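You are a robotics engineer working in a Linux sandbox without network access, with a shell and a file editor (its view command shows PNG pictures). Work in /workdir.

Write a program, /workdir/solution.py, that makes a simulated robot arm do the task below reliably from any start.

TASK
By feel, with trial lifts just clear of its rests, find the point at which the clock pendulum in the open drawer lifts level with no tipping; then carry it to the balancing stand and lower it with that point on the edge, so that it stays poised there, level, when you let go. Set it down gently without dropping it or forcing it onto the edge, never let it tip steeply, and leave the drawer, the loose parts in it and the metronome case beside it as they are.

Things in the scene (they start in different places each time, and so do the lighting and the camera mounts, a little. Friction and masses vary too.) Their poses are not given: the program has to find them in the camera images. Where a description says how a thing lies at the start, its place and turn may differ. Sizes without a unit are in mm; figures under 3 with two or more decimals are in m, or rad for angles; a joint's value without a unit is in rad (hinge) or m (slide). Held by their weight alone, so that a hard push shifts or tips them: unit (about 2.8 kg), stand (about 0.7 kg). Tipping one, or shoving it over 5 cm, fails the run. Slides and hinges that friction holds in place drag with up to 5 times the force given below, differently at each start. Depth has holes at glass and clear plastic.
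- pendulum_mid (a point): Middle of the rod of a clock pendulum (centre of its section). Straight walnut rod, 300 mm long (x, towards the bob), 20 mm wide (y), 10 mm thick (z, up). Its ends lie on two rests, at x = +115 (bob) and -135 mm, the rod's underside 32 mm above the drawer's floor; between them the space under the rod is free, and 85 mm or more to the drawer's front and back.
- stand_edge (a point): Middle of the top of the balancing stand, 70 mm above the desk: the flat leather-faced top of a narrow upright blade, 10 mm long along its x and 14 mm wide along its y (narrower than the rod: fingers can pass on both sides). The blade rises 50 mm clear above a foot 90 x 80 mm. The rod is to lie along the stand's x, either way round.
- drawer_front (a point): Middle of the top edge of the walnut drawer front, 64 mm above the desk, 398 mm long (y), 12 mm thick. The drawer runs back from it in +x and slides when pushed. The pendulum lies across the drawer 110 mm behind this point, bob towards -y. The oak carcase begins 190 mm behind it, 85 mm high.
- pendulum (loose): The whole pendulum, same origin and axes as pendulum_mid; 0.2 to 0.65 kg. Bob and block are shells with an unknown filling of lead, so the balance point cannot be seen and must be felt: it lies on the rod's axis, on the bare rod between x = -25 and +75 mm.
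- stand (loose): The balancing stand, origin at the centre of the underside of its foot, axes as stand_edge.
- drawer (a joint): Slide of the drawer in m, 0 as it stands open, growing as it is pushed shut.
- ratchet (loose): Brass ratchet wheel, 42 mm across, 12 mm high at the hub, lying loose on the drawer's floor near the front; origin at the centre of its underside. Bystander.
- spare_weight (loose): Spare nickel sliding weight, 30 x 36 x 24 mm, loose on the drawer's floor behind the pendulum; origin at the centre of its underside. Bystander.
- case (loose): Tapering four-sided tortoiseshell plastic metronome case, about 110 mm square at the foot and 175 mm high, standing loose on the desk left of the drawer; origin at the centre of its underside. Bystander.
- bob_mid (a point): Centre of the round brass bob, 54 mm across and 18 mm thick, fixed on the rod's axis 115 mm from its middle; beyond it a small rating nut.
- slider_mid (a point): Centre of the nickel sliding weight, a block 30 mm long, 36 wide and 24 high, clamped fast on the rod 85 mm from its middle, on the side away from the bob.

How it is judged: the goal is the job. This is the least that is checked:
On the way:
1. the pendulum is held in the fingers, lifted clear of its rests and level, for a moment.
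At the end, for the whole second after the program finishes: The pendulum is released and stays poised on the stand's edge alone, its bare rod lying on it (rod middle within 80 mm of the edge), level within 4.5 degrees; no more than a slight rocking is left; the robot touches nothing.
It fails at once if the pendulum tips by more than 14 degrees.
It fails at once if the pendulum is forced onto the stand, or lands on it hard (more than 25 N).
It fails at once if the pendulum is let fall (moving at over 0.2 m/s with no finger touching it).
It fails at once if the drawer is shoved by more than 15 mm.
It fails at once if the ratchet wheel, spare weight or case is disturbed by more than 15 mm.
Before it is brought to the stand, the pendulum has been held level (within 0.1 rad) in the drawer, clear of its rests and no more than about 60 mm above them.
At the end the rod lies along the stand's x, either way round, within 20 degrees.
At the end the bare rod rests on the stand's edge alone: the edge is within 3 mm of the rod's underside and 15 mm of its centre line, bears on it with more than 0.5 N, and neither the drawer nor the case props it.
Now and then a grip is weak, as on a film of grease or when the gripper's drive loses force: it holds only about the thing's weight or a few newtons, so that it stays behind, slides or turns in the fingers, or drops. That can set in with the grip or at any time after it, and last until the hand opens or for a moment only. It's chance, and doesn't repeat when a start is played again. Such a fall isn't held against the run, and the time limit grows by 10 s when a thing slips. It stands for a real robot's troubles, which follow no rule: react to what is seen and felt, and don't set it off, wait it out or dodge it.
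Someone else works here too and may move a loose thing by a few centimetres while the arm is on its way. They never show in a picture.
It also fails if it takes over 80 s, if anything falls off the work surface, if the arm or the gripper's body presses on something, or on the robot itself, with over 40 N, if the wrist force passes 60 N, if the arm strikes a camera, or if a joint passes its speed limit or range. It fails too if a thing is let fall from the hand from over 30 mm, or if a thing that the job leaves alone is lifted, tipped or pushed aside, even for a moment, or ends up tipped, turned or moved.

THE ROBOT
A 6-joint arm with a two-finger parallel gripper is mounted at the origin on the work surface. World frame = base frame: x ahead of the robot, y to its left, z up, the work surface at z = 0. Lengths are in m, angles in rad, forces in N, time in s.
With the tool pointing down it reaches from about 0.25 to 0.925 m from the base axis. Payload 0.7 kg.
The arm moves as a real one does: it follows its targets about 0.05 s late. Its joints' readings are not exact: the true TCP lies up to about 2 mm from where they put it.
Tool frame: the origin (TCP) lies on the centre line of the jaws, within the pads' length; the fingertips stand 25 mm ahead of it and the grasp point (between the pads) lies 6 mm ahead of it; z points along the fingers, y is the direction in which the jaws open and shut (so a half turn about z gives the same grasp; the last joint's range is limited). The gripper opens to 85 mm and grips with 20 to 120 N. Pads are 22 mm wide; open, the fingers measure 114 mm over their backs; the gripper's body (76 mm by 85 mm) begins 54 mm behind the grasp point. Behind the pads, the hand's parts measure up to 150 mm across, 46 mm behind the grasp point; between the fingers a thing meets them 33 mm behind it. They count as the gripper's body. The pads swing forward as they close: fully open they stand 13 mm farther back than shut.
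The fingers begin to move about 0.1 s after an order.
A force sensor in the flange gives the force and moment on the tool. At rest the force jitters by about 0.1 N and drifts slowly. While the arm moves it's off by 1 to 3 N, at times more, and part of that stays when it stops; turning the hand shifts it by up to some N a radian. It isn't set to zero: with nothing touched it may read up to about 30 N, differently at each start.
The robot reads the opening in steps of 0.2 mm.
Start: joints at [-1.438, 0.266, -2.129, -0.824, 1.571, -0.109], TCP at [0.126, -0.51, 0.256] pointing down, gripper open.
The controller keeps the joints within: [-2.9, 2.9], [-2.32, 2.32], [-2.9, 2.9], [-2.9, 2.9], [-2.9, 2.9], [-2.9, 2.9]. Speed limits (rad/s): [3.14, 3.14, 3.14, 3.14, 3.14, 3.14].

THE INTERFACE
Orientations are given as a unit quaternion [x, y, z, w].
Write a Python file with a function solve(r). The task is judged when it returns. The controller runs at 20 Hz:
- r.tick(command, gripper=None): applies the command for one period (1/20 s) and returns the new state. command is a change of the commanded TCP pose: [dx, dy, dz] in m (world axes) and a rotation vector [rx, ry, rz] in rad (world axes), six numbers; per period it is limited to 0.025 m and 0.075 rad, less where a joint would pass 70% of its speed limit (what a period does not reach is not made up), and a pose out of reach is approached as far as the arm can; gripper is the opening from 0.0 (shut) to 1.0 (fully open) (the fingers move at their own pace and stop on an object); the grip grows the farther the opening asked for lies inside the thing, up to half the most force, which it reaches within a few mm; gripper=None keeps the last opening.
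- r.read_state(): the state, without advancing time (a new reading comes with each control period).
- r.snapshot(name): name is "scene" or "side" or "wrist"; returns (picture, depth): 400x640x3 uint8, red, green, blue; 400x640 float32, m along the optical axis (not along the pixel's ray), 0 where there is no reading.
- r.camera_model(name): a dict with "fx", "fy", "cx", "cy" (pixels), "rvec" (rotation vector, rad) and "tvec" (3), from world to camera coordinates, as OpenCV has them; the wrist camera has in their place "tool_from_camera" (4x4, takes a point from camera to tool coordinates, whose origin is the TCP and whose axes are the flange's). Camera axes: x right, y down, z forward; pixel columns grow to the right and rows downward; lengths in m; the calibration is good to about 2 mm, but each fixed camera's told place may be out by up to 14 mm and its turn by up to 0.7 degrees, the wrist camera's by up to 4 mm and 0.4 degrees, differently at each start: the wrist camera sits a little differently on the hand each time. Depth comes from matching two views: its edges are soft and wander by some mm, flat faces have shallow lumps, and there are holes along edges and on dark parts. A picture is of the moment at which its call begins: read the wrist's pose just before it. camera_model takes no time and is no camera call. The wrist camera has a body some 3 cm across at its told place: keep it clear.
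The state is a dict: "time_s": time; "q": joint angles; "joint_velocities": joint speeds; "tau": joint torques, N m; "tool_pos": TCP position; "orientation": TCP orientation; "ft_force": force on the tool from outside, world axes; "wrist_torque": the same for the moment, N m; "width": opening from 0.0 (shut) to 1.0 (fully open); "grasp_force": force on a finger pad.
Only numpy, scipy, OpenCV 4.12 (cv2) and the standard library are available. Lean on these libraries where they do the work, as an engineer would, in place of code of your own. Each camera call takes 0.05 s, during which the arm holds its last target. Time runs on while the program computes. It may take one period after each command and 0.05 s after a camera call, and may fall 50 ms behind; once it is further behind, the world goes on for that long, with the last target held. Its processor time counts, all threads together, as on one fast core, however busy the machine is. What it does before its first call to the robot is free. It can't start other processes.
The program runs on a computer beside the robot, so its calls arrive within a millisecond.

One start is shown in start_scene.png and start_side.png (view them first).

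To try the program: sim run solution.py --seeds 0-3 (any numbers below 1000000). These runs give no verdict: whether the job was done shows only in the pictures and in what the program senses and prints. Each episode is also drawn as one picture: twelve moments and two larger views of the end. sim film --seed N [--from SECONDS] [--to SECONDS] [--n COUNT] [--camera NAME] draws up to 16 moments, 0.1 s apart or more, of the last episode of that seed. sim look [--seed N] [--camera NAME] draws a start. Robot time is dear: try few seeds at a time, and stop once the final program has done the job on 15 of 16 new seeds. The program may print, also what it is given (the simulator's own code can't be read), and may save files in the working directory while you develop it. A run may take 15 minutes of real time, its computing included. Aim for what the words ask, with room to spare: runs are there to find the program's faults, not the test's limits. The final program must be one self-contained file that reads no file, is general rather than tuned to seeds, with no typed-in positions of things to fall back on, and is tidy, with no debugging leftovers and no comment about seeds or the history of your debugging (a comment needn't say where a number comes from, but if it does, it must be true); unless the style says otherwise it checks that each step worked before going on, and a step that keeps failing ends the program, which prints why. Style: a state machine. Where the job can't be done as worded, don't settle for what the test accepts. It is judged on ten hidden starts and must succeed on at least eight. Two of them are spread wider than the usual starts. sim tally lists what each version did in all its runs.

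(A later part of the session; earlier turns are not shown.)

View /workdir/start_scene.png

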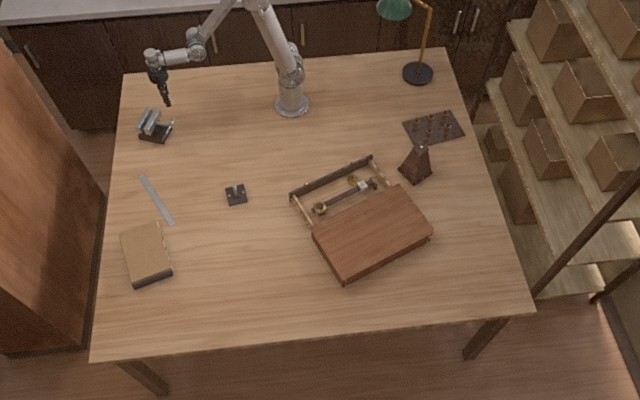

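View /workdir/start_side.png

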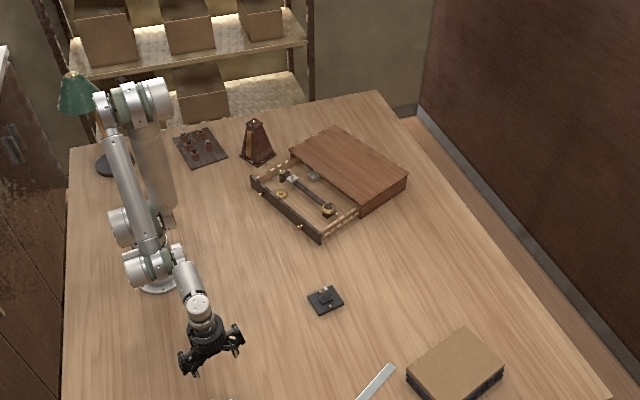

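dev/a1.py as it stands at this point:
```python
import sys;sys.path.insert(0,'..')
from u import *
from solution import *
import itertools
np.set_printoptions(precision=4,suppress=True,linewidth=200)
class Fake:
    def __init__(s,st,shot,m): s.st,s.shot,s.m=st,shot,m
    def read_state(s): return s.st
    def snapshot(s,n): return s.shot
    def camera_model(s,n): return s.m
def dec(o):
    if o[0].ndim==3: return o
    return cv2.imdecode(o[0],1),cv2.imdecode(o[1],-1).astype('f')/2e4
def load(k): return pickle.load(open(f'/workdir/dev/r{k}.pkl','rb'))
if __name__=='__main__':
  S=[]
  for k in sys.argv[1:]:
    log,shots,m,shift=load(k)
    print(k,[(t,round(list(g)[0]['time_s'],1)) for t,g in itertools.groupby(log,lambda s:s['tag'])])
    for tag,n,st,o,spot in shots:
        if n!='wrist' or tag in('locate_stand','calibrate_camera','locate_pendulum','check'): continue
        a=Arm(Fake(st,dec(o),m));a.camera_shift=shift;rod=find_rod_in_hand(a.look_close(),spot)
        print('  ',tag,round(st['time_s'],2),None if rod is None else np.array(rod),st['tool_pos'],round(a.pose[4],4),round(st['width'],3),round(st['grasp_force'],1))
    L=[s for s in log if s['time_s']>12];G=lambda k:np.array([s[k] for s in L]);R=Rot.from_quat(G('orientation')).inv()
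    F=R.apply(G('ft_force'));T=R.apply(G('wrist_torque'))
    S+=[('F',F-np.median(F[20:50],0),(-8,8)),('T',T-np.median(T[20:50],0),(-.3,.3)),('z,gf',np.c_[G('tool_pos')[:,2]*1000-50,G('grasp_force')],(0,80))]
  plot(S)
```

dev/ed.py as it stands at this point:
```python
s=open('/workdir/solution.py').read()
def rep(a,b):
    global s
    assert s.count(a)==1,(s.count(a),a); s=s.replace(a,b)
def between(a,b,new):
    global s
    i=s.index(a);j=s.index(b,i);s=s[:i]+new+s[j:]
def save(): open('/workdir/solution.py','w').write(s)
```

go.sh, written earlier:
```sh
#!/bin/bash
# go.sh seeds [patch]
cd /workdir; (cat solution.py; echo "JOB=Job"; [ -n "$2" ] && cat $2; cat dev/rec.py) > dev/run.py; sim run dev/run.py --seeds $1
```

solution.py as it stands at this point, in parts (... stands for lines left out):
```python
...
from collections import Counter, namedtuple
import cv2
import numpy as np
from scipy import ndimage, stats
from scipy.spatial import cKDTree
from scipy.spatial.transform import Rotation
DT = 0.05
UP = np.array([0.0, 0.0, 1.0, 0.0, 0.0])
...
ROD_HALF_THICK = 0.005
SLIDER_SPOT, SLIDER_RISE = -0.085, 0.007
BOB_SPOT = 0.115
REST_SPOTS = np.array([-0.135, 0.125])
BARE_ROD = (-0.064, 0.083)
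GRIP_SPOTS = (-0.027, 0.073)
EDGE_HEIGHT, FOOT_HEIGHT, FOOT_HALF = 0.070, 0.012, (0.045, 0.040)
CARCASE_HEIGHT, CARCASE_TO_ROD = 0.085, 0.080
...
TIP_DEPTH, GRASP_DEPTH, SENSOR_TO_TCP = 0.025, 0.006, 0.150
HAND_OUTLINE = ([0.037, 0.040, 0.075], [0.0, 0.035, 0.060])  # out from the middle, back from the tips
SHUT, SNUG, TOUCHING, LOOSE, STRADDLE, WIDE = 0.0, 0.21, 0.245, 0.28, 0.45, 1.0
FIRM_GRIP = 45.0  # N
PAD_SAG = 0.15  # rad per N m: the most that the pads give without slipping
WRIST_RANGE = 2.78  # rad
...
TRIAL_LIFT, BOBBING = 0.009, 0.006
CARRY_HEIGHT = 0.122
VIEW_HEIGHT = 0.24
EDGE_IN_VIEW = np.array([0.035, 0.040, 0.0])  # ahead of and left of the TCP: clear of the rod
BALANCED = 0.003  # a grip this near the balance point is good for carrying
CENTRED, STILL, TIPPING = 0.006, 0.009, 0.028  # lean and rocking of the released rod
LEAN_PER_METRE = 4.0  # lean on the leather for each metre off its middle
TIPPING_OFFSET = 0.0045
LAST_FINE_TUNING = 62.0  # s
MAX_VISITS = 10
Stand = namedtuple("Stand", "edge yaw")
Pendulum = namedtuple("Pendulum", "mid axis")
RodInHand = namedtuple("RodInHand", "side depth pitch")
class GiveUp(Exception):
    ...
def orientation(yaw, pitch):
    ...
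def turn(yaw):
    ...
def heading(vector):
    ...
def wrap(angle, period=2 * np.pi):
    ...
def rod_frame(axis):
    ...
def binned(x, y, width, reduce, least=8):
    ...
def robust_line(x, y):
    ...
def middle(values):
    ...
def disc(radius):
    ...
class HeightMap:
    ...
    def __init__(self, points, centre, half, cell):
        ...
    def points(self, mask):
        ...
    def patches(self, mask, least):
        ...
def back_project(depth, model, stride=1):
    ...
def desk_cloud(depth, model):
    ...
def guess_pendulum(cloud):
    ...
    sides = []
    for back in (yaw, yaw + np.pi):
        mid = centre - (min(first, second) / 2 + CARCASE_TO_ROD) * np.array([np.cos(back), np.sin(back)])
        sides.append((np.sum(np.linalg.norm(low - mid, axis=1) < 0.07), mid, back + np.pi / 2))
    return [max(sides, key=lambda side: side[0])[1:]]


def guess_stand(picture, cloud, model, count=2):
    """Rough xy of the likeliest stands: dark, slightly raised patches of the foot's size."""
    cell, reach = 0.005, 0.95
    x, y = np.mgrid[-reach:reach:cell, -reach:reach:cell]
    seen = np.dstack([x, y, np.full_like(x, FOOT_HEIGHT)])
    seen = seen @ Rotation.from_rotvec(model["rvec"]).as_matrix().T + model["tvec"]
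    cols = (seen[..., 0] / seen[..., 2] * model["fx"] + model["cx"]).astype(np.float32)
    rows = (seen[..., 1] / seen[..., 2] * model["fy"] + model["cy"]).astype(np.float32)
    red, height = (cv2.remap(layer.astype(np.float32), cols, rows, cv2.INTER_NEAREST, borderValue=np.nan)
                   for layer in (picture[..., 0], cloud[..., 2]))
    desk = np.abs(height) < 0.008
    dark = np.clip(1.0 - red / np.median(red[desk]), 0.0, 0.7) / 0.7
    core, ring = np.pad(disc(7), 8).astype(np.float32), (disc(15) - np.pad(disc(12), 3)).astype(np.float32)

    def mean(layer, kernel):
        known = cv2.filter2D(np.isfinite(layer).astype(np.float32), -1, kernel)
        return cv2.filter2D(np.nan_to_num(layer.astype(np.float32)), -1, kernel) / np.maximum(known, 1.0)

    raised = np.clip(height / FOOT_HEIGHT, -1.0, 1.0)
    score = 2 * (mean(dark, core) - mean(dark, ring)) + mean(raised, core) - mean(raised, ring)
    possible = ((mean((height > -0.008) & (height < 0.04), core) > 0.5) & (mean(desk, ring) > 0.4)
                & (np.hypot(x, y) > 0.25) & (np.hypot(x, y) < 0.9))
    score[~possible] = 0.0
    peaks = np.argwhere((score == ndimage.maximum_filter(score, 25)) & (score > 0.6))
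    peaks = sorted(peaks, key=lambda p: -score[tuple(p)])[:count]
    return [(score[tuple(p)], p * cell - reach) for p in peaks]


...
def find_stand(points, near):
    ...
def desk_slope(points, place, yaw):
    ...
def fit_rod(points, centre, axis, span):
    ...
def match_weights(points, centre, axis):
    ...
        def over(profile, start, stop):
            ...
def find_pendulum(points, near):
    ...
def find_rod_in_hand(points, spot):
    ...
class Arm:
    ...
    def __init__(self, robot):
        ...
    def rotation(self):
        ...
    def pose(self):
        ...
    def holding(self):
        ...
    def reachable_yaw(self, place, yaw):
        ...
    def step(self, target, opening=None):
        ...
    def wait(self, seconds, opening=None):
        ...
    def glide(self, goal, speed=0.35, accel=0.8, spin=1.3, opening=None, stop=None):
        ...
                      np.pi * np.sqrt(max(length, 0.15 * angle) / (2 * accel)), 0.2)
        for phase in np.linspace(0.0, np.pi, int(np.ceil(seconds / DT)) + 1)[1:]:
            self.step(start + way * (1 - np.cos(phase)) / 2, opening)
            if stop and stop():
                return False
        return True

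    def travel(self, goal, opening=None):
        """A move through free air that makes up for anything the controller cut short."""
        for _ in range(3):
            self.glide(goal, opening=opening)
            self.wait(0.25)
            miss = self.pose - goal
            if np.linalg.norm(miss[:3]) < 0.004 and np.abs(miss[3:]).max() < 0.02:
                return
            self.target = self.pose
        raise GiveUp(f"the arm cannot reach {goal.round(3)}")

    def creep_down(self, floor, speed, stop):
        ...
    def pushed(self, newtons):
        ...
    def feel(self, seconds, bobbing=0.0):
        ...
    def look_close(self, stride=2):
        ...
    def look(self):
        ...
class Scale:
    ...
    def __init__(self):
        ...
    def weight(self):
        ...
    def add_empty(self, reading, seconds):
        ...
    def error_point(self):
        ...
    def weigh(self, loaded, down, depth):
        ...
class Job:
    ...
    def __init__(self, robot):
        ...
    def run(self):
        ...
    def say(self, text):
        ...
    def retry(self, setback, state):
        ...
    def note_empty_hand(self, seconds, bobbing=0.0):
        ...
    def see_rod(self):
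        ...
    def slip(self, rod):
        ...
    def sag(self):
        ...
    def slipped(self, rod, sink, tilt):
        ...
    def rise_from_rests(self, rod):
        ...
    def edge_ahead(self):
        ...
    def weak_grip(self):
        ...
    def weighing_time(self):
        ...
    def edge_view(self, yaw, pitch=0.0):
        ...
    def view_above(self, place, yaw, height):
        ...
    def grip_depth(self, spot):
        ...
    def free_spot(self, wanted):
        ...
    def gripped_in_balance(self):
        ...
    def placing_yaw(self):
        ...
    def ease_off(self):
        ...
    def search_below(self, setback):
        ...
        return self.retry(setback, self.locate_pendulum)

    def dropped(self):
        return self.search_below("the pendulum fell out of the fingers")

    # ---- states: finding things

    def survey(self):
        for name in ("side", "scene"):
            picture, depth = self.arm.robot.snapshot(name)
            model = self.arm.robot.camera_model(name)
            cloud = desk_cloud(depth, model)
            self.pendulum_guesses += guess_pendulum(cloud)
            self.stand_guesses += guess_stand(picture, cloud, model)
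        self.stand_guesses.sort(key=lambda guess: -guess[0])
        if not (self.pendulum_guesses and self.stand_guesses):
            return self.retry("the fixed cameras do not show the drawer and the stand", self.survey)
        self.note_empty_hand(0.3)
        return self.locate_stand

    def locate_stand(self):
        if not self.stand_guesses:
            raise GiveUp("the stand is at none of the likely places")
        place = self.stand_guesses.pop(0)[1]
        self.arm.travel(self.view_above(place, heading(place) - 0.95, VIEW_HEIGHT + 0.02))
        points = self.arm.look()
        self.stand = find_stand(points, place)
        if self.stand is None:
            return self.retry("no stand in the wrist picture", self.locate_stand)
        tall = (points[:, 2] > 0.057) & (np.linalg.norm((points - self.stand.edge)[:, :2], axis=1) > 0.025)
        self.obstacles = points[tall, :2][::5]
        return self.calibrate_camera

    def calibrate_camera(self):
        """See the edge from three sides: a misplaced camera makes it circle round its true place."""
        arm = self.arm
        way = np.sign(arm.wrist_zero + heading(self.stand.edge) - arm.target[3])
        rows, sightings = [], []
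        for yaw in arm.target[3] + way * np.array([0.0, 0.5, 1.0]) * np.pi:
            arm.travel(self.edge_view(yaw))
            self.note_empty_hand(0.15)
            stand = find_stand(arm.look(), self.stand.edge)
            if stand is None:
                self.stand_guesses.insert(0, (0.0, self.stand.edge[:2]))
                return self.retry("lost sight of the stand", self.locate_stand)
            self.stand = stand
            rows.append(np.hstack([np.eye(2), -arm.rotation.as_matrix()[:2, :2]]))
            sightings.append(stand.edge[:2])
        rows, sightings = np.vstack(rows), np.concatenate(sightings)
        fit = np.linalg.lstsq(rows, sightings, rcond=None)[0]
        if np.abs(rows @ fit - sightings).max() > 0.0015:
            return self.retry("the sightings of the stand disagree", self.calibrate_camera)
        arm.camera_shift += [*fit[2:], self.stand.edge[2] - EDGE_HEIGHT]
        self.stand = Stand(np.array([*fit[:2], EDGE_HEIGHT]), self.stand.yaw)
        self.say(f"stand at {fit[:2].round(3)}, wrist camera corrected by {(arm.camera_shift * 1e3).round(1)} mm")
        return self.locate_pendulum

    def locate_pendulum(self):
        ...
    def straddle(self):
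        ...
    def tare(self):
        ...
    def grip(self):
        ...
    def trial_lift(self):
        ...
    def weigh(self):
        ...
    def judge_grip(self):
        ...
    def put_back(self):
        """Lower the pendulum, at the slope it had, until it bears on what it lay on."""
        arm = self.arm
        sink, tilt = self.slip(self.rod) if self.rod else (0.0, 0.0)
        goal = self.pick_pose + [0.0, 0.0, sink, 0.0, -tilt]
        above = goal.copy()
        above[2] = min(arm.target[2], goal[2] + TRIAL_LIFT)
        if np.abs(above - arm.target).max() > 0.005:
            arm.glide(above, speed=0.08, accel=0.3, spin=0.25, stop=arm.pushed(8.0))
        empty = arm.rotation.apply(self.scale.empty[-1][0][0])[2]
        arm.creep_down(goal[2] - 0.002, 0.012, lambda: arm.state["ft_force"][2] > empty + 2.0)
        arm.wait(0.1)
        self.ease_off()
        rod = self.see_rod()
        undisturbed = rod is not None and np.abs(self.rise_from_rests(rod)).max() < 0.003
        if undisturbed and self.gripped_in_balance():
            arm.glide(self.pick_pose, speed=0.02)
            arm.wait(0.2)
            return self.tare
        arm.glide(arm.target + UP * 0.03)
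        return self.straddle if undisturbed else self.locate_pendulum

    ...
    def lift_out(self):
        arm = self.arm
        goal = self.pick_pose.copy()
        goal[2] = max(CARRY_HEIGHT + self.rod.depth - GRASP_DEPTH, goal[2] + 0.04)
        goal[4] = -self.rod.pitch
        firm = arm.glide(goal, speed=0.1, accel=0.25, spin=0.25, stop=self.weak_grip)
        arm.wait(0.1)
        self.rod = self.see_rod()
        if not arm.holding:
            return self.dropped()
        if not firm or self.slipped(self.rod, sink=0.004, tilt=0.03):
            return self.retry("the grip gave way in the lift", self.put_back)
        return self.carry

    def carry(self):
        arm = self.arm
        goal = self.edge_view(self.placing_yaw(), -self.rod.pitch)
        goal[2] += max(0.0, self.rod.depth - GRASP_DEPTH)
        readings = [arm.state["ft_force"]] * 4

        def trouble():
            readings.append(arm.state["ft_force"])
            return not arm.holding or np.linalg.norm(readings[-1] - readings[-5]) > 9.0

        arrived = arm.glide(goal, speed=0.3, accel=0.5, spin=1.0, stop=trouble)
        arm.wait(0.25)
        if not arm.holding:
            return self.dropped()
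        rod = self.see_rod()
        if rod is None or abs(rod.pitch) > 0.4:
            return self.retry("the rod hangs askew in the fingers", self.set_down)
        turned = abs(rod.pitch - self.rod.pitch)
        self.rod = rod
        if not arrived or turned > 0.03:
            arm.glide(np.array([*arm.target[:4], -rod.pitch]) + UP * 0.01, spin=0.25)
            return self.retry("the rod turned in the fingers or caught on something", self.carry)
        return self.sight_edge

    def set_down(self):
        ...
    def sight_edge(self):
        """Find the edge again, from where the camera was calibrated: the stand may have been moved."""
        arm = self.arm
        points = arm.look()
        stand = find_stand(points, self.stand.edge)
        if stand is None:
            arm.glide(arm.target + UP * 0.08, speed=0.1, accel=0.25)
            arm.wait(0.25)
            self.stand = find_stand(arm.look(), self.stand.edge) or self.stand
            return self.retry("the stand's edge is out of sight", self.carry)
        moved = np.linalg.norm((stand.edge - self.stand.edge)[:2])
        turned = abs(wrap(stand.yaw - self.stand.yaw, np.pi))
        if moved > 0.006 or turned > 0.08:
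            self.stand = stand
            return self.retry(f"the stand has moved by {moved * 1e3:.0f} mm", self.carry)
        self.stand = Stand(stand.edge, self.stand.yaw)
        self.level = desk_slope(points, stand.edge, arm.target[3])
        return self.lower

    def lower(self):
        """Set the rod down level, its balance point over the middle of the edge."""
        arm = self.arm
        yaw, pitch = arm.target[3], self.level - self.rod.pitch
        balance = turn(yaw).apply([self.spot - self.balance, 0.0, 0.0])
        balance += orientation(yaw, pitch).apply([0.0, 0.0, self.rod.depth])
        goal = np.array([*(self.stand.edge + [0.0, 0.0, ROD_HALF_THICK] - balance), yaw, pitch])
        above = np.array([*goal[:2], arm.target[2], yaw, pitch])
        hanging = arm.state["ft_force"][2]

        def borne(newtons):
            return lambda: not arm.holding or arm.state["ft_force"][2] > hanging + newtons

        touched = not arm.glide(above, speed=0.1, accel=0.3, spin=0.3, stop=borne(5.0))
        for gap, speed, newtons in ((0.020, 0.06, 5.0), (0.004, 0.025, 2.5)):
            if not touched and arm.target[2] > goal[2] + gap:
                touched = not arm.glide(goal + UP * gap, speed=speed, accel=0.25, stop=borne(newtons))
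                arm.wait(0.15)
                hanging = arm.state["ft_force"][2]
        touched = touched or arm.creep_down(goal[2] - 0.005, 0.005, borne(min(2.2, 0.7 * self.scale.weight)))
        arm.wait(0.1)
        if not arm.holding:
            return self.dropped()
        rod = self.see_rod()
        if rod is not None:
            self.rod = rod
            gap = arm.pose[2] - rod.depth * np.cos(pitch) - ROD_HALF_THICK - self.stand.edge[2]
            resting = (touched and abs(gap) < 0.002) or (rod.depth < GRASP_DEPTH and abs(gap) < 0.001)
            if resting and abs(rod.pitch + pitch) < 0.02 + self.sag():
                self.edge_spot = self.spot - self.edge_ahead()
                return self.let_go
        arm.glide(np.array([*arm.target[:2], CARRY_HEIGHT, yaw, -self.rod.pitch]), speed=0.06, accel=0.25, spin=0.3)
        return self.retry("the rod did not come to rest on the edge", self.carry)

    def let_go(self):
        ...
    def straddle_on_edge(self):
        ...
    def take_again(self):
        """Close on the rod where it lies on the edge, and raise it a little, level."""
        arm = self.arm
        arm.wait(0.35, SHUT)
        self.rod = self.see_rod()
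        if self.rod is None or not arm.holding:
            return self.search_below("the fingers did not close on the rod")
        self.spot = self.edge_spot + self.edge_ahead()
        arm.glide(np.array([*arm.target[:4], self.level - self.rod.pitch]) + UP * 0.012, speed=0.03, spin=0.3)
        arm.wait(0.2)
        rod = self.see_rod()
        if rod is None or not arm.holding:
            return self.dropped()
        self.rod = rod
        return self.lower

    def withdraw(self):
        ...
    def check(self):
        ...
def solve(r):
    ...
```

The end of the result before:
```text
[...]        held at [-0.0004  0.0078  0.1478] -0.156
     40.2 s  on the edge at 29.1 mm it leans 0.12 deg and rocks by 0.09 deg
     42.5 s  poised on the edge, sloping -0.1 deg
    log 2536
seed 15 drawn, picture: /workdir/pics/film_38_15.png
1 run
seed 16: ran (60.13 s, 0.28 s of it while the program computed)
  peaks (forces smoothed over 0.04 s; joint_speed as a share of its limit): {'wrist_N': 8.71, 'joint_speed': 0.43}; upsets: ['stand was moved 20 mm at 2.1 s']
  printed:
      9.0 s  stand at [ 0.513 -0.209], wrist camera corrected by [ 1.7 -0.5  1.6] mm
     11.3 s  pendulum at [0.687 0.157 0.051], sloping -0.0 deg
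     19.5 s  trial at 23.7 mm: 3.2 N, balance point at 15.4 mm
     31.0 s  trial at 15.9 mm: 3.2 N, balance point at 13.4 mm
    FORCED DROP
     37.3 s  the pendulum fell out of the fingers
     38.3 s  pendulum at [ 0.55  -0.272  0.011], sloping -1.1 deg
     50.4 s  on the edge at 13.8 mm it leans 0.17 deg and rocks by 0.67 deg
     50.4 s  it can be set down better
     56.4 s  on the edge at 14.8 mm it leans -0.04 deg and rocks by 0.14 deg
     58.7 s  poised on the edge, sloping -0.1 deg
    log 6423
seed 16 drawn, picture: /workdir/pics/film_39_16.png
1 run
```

```bash
cd /workdir/dev; cat > a8.py <<'E'
from a1 import *
log,shots,m,shift=load(sys.argv[1]);a,b=map(float,sys.argv[2:4])
L=[s for s in log if a<s['time_s']<b];F0=L[0]['ft_force']
for s in L: print(round(s['time_s'],2),s['tag'],s['tool_pos'],s['cmd'][[0,2,4]],(s['ft_force']-F0).round(1),round(s['width'],3),round(s['grasp_force']))
E
python3 a8.py 2536 34.8 37.6; python3 a1.py 2536 6795 >/dev/null
```

View /workdir/dev/o.png

```text
34.83 lower [ 0.5618 -0.3778  0.0839] [ 0.5617  0.0835 -0.0028] [0. 0. 0.] 0.22 59
34.88 lower [ 0.5618 -0.3778  0.0836] [ 0.5617  0.0833 -0.0028] [0.1 0.1 0.4] 0.22 59
34.93 lower [ 0.5618 -0.3778  0.0834] [ 0.5617  0.083  -0.0028] [ 0.2 -0.3  0.2] 0.22 59
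34.98 lower [ 0.5618 -0.3778  0.0832] [ 0.5617  0.0828 -0.0028] [ 0.1 -0.   0.8] 0.22 59
35.03 lower [ 0.5618 -0.3778  0.0829] [ 0.5617  0.0825 -0.0028] [-0.1 -0.1  0.2] 0.22 59
35.08 lower [ 0.5618 -0.3778  0.0827] [ 0.5617  0.0823 -0.0028] [-0.4 -0.   0.3] 0.22 59
35.13 lower [ 0.5619 -0.3778  0.0825] [ 0.5617  0.082  -0.0028] [-0.4  0.1  0.7] 0.22 59
35.18 lower [ 0.562  -0.3779  0.0824] [ 0.5617  0.0818 -0.0028] [-0.8  0.3  2.2] 0.22 59
35.23 lower [ 0.5621 -0.378   0.0824] [ 0.5617  0.0815 -0.0028] [-0.6  0.2  3.1] 0.22 59
35.28 lower [ 0.5621 -0.3782  0.0824] [ 0.5617  0.0813 -0.0028] [-0.4  0.5  3.7] 0.22 59
35.33 lower [ 0.562  -0.3783  0.0824] [ 0.5617  0.0813 -0.0028] [-0.5  0.6  4.1] 0.22 59
35.43 let_go [ 0.5619 -0.3785  0.0824] [ 0.5617  0.0813 -0.0028] [0.2 0.5 3.9] 0.22 59
35.48 let_go [ 0.5619 -0.3785  0.0824] [ 0.5617  0.0813 -0.0028] [0.1 0.9 4.2] 0.22 59
35.53 let_go [ 0.5619 -0.3785  0.0824] [ 0.5617  0.0813 -0.0028] [-0.2  0.7  4. ] 0.22 59
35.58 let_go [ 0.5619 -0.3785  0.0824] [ 0.5617  0.0813 -0.0028] [0.2 0.7 4.1] 0.22 59
35.88 take_again [ 0.5618 -0.3786  0.0823] [ 0.5617  0.0813 -0.0028] [0.  0.1 5.6] 0.279 0
35.93 take_again [ 0.5618 -0.3787  0.0823] [ 0.5617  0.0813 -0.0028] [-0.2  0.   5.6] 0.279 0
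35.98 take_again [ 0.5618 -0.3787  0.0824] [ 0.5617  0.0813 -0.0028] [-3.3 -0.8  7.8] 0.22 61
36.03 take_again [ 0.5618 -0.3787  0.0824] [ 0.5617  0.0813 -0.0028] [-0.1  0.2  9.7] 0.22 60
36.08 take_again [ 0.5618 -0.3787  0.0824] [ 0.5617  0.0813 -0.0028] [-0.9  0.5  9.5] 0.22 60
36.13 take_again [ 0.5618 -0.3787  0.0824] [ 0.5617  0.0813 -0.0028] [-0.3  0.5  9.6] 0.22 60
36.18 take_again [ 0.5618 -0.3787  0.0824] [ 0.5617  0.0813 -0.0028] [-0.3  0.5  9.5] 0.22 60
36.28 take_again [ 0.5618 -0.3787  0.0824] [ 0.5617  0.0813 -0.0028] [-0.5  0.3  9.7] 0.22 60
36.33 take_again [ 0.5617 -0.3787  0.0823] [ 0.5617  0.0814 -0.0042] [ 0.2 -1.4 12.5] 0.22 60
36.38 take_again [ 0.5614 -0.3787  0.0821] [ 0.5617  0.0817 -0.0085] [-0.6  2.5 20.8] 0.22 61
36.43 take_again [ 0.5611 -0.3793  0.082 ] [ 0.5617  0.0823 -0.0154] [-0.8  4.  24.4] 0.22 62
36.48 take_again [ 0.5605 -0.3802  0.082 ] [ 0.5617  0.083  -0.0247] [ 0.1  2.  19.8] 0.22 61
36.53 take_again [ 0.5595 -0.3808  0.082 ] [ 0.5617  0.084  -0.0361] [ 3.2  1.5 15.6] 0.22 61
36.58 take_again [ 0.5589 -0.3808  0.0821] [ 0.5617  0.085  -0.049 ] [ 3.3  1.8 12.3] 0.22 61
36.63 take_again [ 0.5581 -0.3807  0.0821] [ 0.5617  0.0861 -0.0631] [ 1.8  0.7 10.3] 0.22 60
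36.68 take_again [ 0.5572 -0.3805  0.0822] [ 0.5617  0.0873 -0.0777] [ 0.5 -0.1  7.8] 0.22 60
36.73 take_again [ 0.5564 -0.3803  0.0824] [ 0.5617  0.0885 -0.0923] [ 0.7 -0.5  4.6] 0.22 60
36.78 take_again [ 0.5557 -0.38    0.0825] [ 0.5617  0.0896 -0.1063] [ 0.4 -0.1  2.8] 0.22 59
36.83 take_again [ 0.5552 -0.3796  0.0827] [ 0.5617  0.0906 -0.1193] [-0.4  0.1  0.8] 0.22 59
36.88 take_again [ 0.5549 -0.3793  0.083 ] [ 0.5617  0.0915 -0.1306] [ 0.4 -0.2  0.3] 0.22 59
36.93 take_again [ 0.5548 -0.3792  0.0835] [ 0.5617  0.0923 -0.1399] [-0.1 -0.2 -0.8] 0.22 59
36.98 take_again [ 0.5553 -0.3792  0.0846] [ 0.5617  0.0928 -0.1468] [-0.6 -1.  -0.4] 0.22 59
37.03 take_again [ 0.5564 -0.3793  0.0864] [ 0.5617  0.0932 -0.1511] [-0.1 -0.2  0.1] 0.22 59
37.08 take_again [ 0.5577 -0.3793  0.0882] [ 0.5617  0.0933 -0.1525] [0.2 0.3 0.8] 0.22 59
37.13 take_again [ 0.5587 -0.3791  0.0897] [ 0.5617  0.0933 -0.1525] [-0.1  0.6  0.5] 0.22 59
37.18 take_again [ 0.5594 -0.3788  0.0907] [ 0.5617  0.0933 -0.1525] [-0.4 -0.1  0.6] 0.22 59
37.23 take_again [ 0.5599 -0.3786  0.0914] [ 0.5617  0.0933 -0.1525] [-0.5  0.1 -0.3] 0.22 59
37.33 lower [ 0.5608 -0.3783  0.0925] [ 0.5617  0.0933 -0.1525] [-0.7  0.   0.3] 0.22 59
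37.38 lower [ 0.5613 -0.3782  0.0929] [ 0.5619  0.0933 -0.1525] [-0.2 -0.2 -0.5] 0.22 59
37.43 lower [ 0.5622 -0.3783  0.0935] [ 0.5628  0.0933 -0.1523] [-0.3  0.2 -0.1] 0.22 59
37.48 lower [ 0.5637 -0.3785  0.0944] [ 0.5639  0.0933 -0.1521] [-0.5 -0.3 -0. ] 0.22 59
37.53 lower [ 0.5654 -0.3788  0.0956] [ 0.5652  0.0933 -0.1519] [0.4 0.3 0.3] 0.22 59
37.58 lower [ 0.5669 -0.379   0.0967] [ 0.5664  0.0933 -0.1517] [ 0.4 -0.3  0.4] 0.22 59
```

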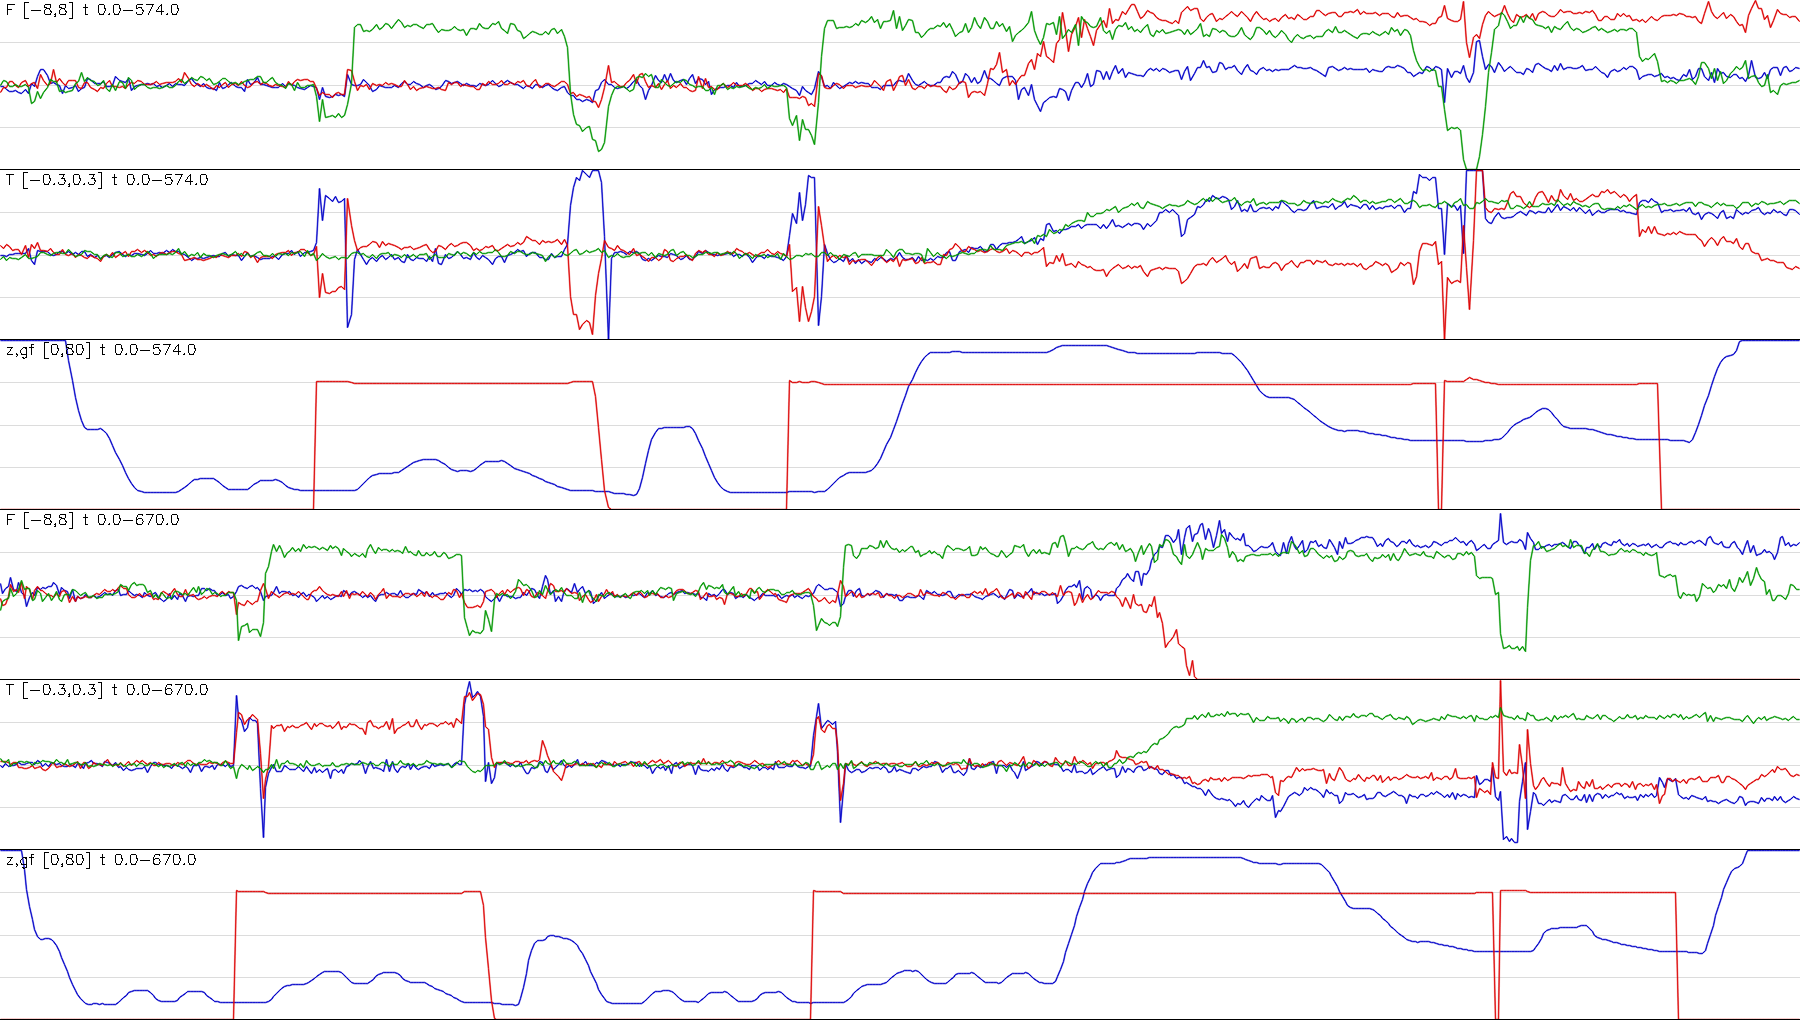

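```bash
cd /workdir/dev; cat > ed4.py <<'E'
from ed import *
rep('''        arm.glide(np.array([*arm.target[:4], self.level - self.rod.pitch]) + UP * 0.012, speed=0.03, spin=0.3)
        arm.wait(0.2)
''','''        pitch = self.level - self.rod.pitch
        arm.glide(arm.target + UP * (0.012 + 0.08 * abs(pitch - arm.target[4])), speed=0.04, accel=0.25)
        arm.wait(0.2)
        arm.tilt_to(pitch)
''')
rep('''"""Close on the rod where it lies on the edge, and raise it a little, level."""''','''"""Close on the rod where it lies on the edge, raise it a little and level it."""''')
rep('''    def travel(self''','''    def tilt_to(self, pitch):
        """The hand dips for a moment when it is tilted, so this is slow and needs room below."""
        self.glide(np.array([*self.target[:4], pitch]), spin=0.18)
        self.wait(0.2)

    def travel(self''')
rep("arm.glide(above, speed=0.08, accel=0.3, spin=0.25, stop=arm.pushed(8.0))","arm.glide(above, speed=0.08, accel=0.3, spin=0.1, stop=arm.pushed(14.0))")
rep('''        goal[4] = -self.rod.pitch
        firm = arm.glide(goal, speed=0.1, accel=0.25, spin=0.25, stop=self.weak_grip)
''','''        firm = arm.glide(goal, speed=0.1, accel=0.25, stop=self.weak_grip)
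''')
rep('''            return self.retry("the grip gave way in the lift", self.put_back)
        return self.carry
''','''            return self.retry("the grip gave way in the lift", self.put_back)
        if abs(self.rod.pitch + goal[4]) > 0.03:
            arm.glide(goal + UP * 0.2 * abs(self.rod.pitch + goal[4]), speed=0.1, accel=0.25)
            arm.tilt_to(-self.rod.pitch)
        return self.carry
''')
rep('''            arm.glide(np.array([*arm.target[:4], -rod.pitch]) + UP * 0.01, spin=0.25)
''','''            arm.glide(arm.target + UP * 0.025, speed=0.1, accel=0.25)
            arm.tilt_to(-rod.pitch)
''')
rep("        arm.glide(np.array([*arm.target[:2], CARRY_HEIGHT, yaw, -self.rod.pitch]), speed=0.06, accel=0.25, spin=0.3)\n","        arm.glide(arm.target + UP * (CARRY_HEIGHT + 0.015 - arm.target[2]), speed=0.06, accel=0.25)\n")
rep('''            arm.glide(arm.target + UP * 0.08, speed=0.1, accel=0.25)
''','''            aside = turn(arm.target[3]).apply([0.0, -0.05, 0.06])
            arm.glide(arm.target + [*aside, 0.0, 0.0], speed=0.1, accel=0.25)
''')
rep("def guess_stand(picture, cloud, model, count=2):","def guess_stand(picture, cloud, model):")
rep('''"""Rough xy of the likeliest stands: dark,''','''"""(score, rough xy) of the likeliest stands: dark,''')
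rep("[:count]","[:4]")
between("    def survey(self):","        self.note_empty_hand(0.3)",'''    def survey(self):
        self.pendulum_guesses, stands = [], []
        for name in ("side", "scene"):
            picture, depth = self.arm.robot.snapshot(name)
            model = self.arm.robot.camera_model(name)
            cloud = desk_cloud(depth, model)
            self.pendulum_guesses += guess_pendulum(cloud)
            stands += guess_stand(picture, cloud, model)
        if not (self.pendulum_guesses and stands):
            return self.retry("the fixed cameras do not show the drawer and the stand", self.survey)

        def support(place):
            return sum(score for score, other in stands if np.linalg.norm(other - place) < 0.06)

        self.stand_guesses = sorted((place for _, place in stands), key=support, reverse=True)[:4]
''')
rep("self.stand_guesses.pop(0)[1]","self.stand_guesses.pop(0)")
rep("insert(0, (0.0, self.stand.edge[:2]))","insert(0, self.stand.edge[:2])")
save()
E
python3 ed4.py; awk 'length>120{print FILENAME":"FNR}' ../solution.py
(cat p_off.py; echo OFF=.006) > p.py; ./go.sh 17-17 dev/p.py
cat > p.py <<'E'
class JOB(Job):
    done=False
    def carry(self):
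        if not self.done:
            self.done=True;e=self.stand.edge;ex=turn(self.stand.yaw).apply([1,0,0]);ey=turn(self.stand.yaw).apply([0,1,0])
            self.obstacles=np.array([(e+ex*.165+ey*v)[:2] for v in np.arange(-.1,.1,.003)]) if self.balance>.015 else self.obstacles
            self.stand=Stand(e-ey*.04,self.stand.yaw);print('FAKED',self.placing_yaw())
        return Job.carry(self)
E
./go.sh 6-6 dev/p.py;  (cat p_drop.py; echo FR=.3) > p.py; ./go.sh 18-18 dev/p.py
```

```text
seed 17: ran (66.59 s, 0.24 s of it while the program computed)
  peaks (forces smoothed over 0.04 s; joint_speed as a share of its limit): {'wrist_N': 6.69, 'joint_speed': 0.53}
  printed:
      9.0 s  stand at [ 0.553 -0.304], wrist camera corrected by [-2.6 -0.8  2.3] mm
     11.2 s  pendulum at [0.657 0.053 0.051], sloping -0.2 deg
     19.4 s  trial at 23.7 mm: 5.5 N, balance point at 35.2 mm
     29.0 s  trial at 36.0 mm: 5.6 N, balance point at 35.9 mm
    INJECTED 0.006
     37.9 s  it begins to tip on 42.4 mm
       held at [-0.0005  0.007  -0.2267] 0.006
       held at [-0.0006  0.0071 -0.2282] 0.229
     45.7 s  it begins to tip on 38.4 mm
       held at [-0.0006  0.0072 -0.3976] 0.233
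       held at [-0.0005  0.0072 -0.395 ] 0.4
     52.8 s  it begins to tip on 34.3 mm
       held at [-0.0006  0.0074 -0.4226] 0.4
       held at [-3.000e-04  1.280e-02 -4.422e-01] 0.425
     56.9 s  it begins to tip on 30.2 mm
       held at [-0.0005  0.0132 -0.3499] 0.447
       held at [-0.0005  0.0131 -0.352 ] 0.352
     62.9 s  on the edge at 35.3 mm it leans -0.09 deg and rocks by 0.18 deg
     65.2 s  poised on the edge, sloping 0.0 deg
    log 14114
seed 17 drawn, picture: /workdir/pics/film_40_17.png
1 run
seed 6: ran (49.86 s, 0.26 s of it while the program computed)
  peaks (forces smoothed over 0.04 s; joint_speed as a share of its limit): {'wrist_N': 5.55, 'joint_speed': 0.42}
  printed:
      8.8 s  stand at [ 0.508 -0.352], wrist camera corrected by [-0.2 -2.2  3. ] mm
     11.6 s  pendulum at [0.542 0.115 0.051], sloping -0.0 deg
     19.8 s  trial at 23.7 mm: 4.9 N, balance point at 39.7 mm
     29.6 s  trial at 40.4 mm: 4.9 N, balance point at 39.2 mm
    FAKED -2.8885199120506155
     39.9 s  the stand's edge is out of sight
     46.1 s  on the edge at 39.4 mm it leans 0.03 deg and rocks by 0.07 deg
     48.4 s  poised on the edge, sloping 0.2 deg
    log 5442
seed 6 drawn, picture: /workdir/pics/film_41_6.png
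1 run
seed 18: ran (63.92 s, 0.22 s of it while the program computed)
  peaks (forces smoothed over 0.04 s; joint_speed as a share of its limit): {'wrist_N': 6.97, 'joint_speed': 0.41}; upsets: ['stand was moved 35 mm at 2.7 s']
  printed:
      8.4 s  stand at [ 0.45  -0.359], wrist camera corrected by [ 2.1 -2.   2.1] mm
     11.6 s  pendulum at [0.582 0.182 0.05 ], sloping -0.2 deg
     19.8 s  the rod slipped while it was weighed
     28.8 s  trial at 23.5 mm: 4.7 N, balance point at 61.7 mm
     38.9 s  trial at 62.6 mm: 4.7 N, balance point at 62.7 mm
    FORCED DROP 0.3
     42.6 s  the pendulum fell out of the fingers
     43.7 s  pendulum at [ 0.558 -0.054  0.043], sloping -15.1 deg
     60.2 s  on the edge at 63.1 mm it leans -0.12 deg and rocks by 0.18 deg
     62.6 s  poised on the edge, sloping -0.1 deg
    log 6034
seed 18 drawn, picture: /workdir/pics/film_42_18.png
1 run
```

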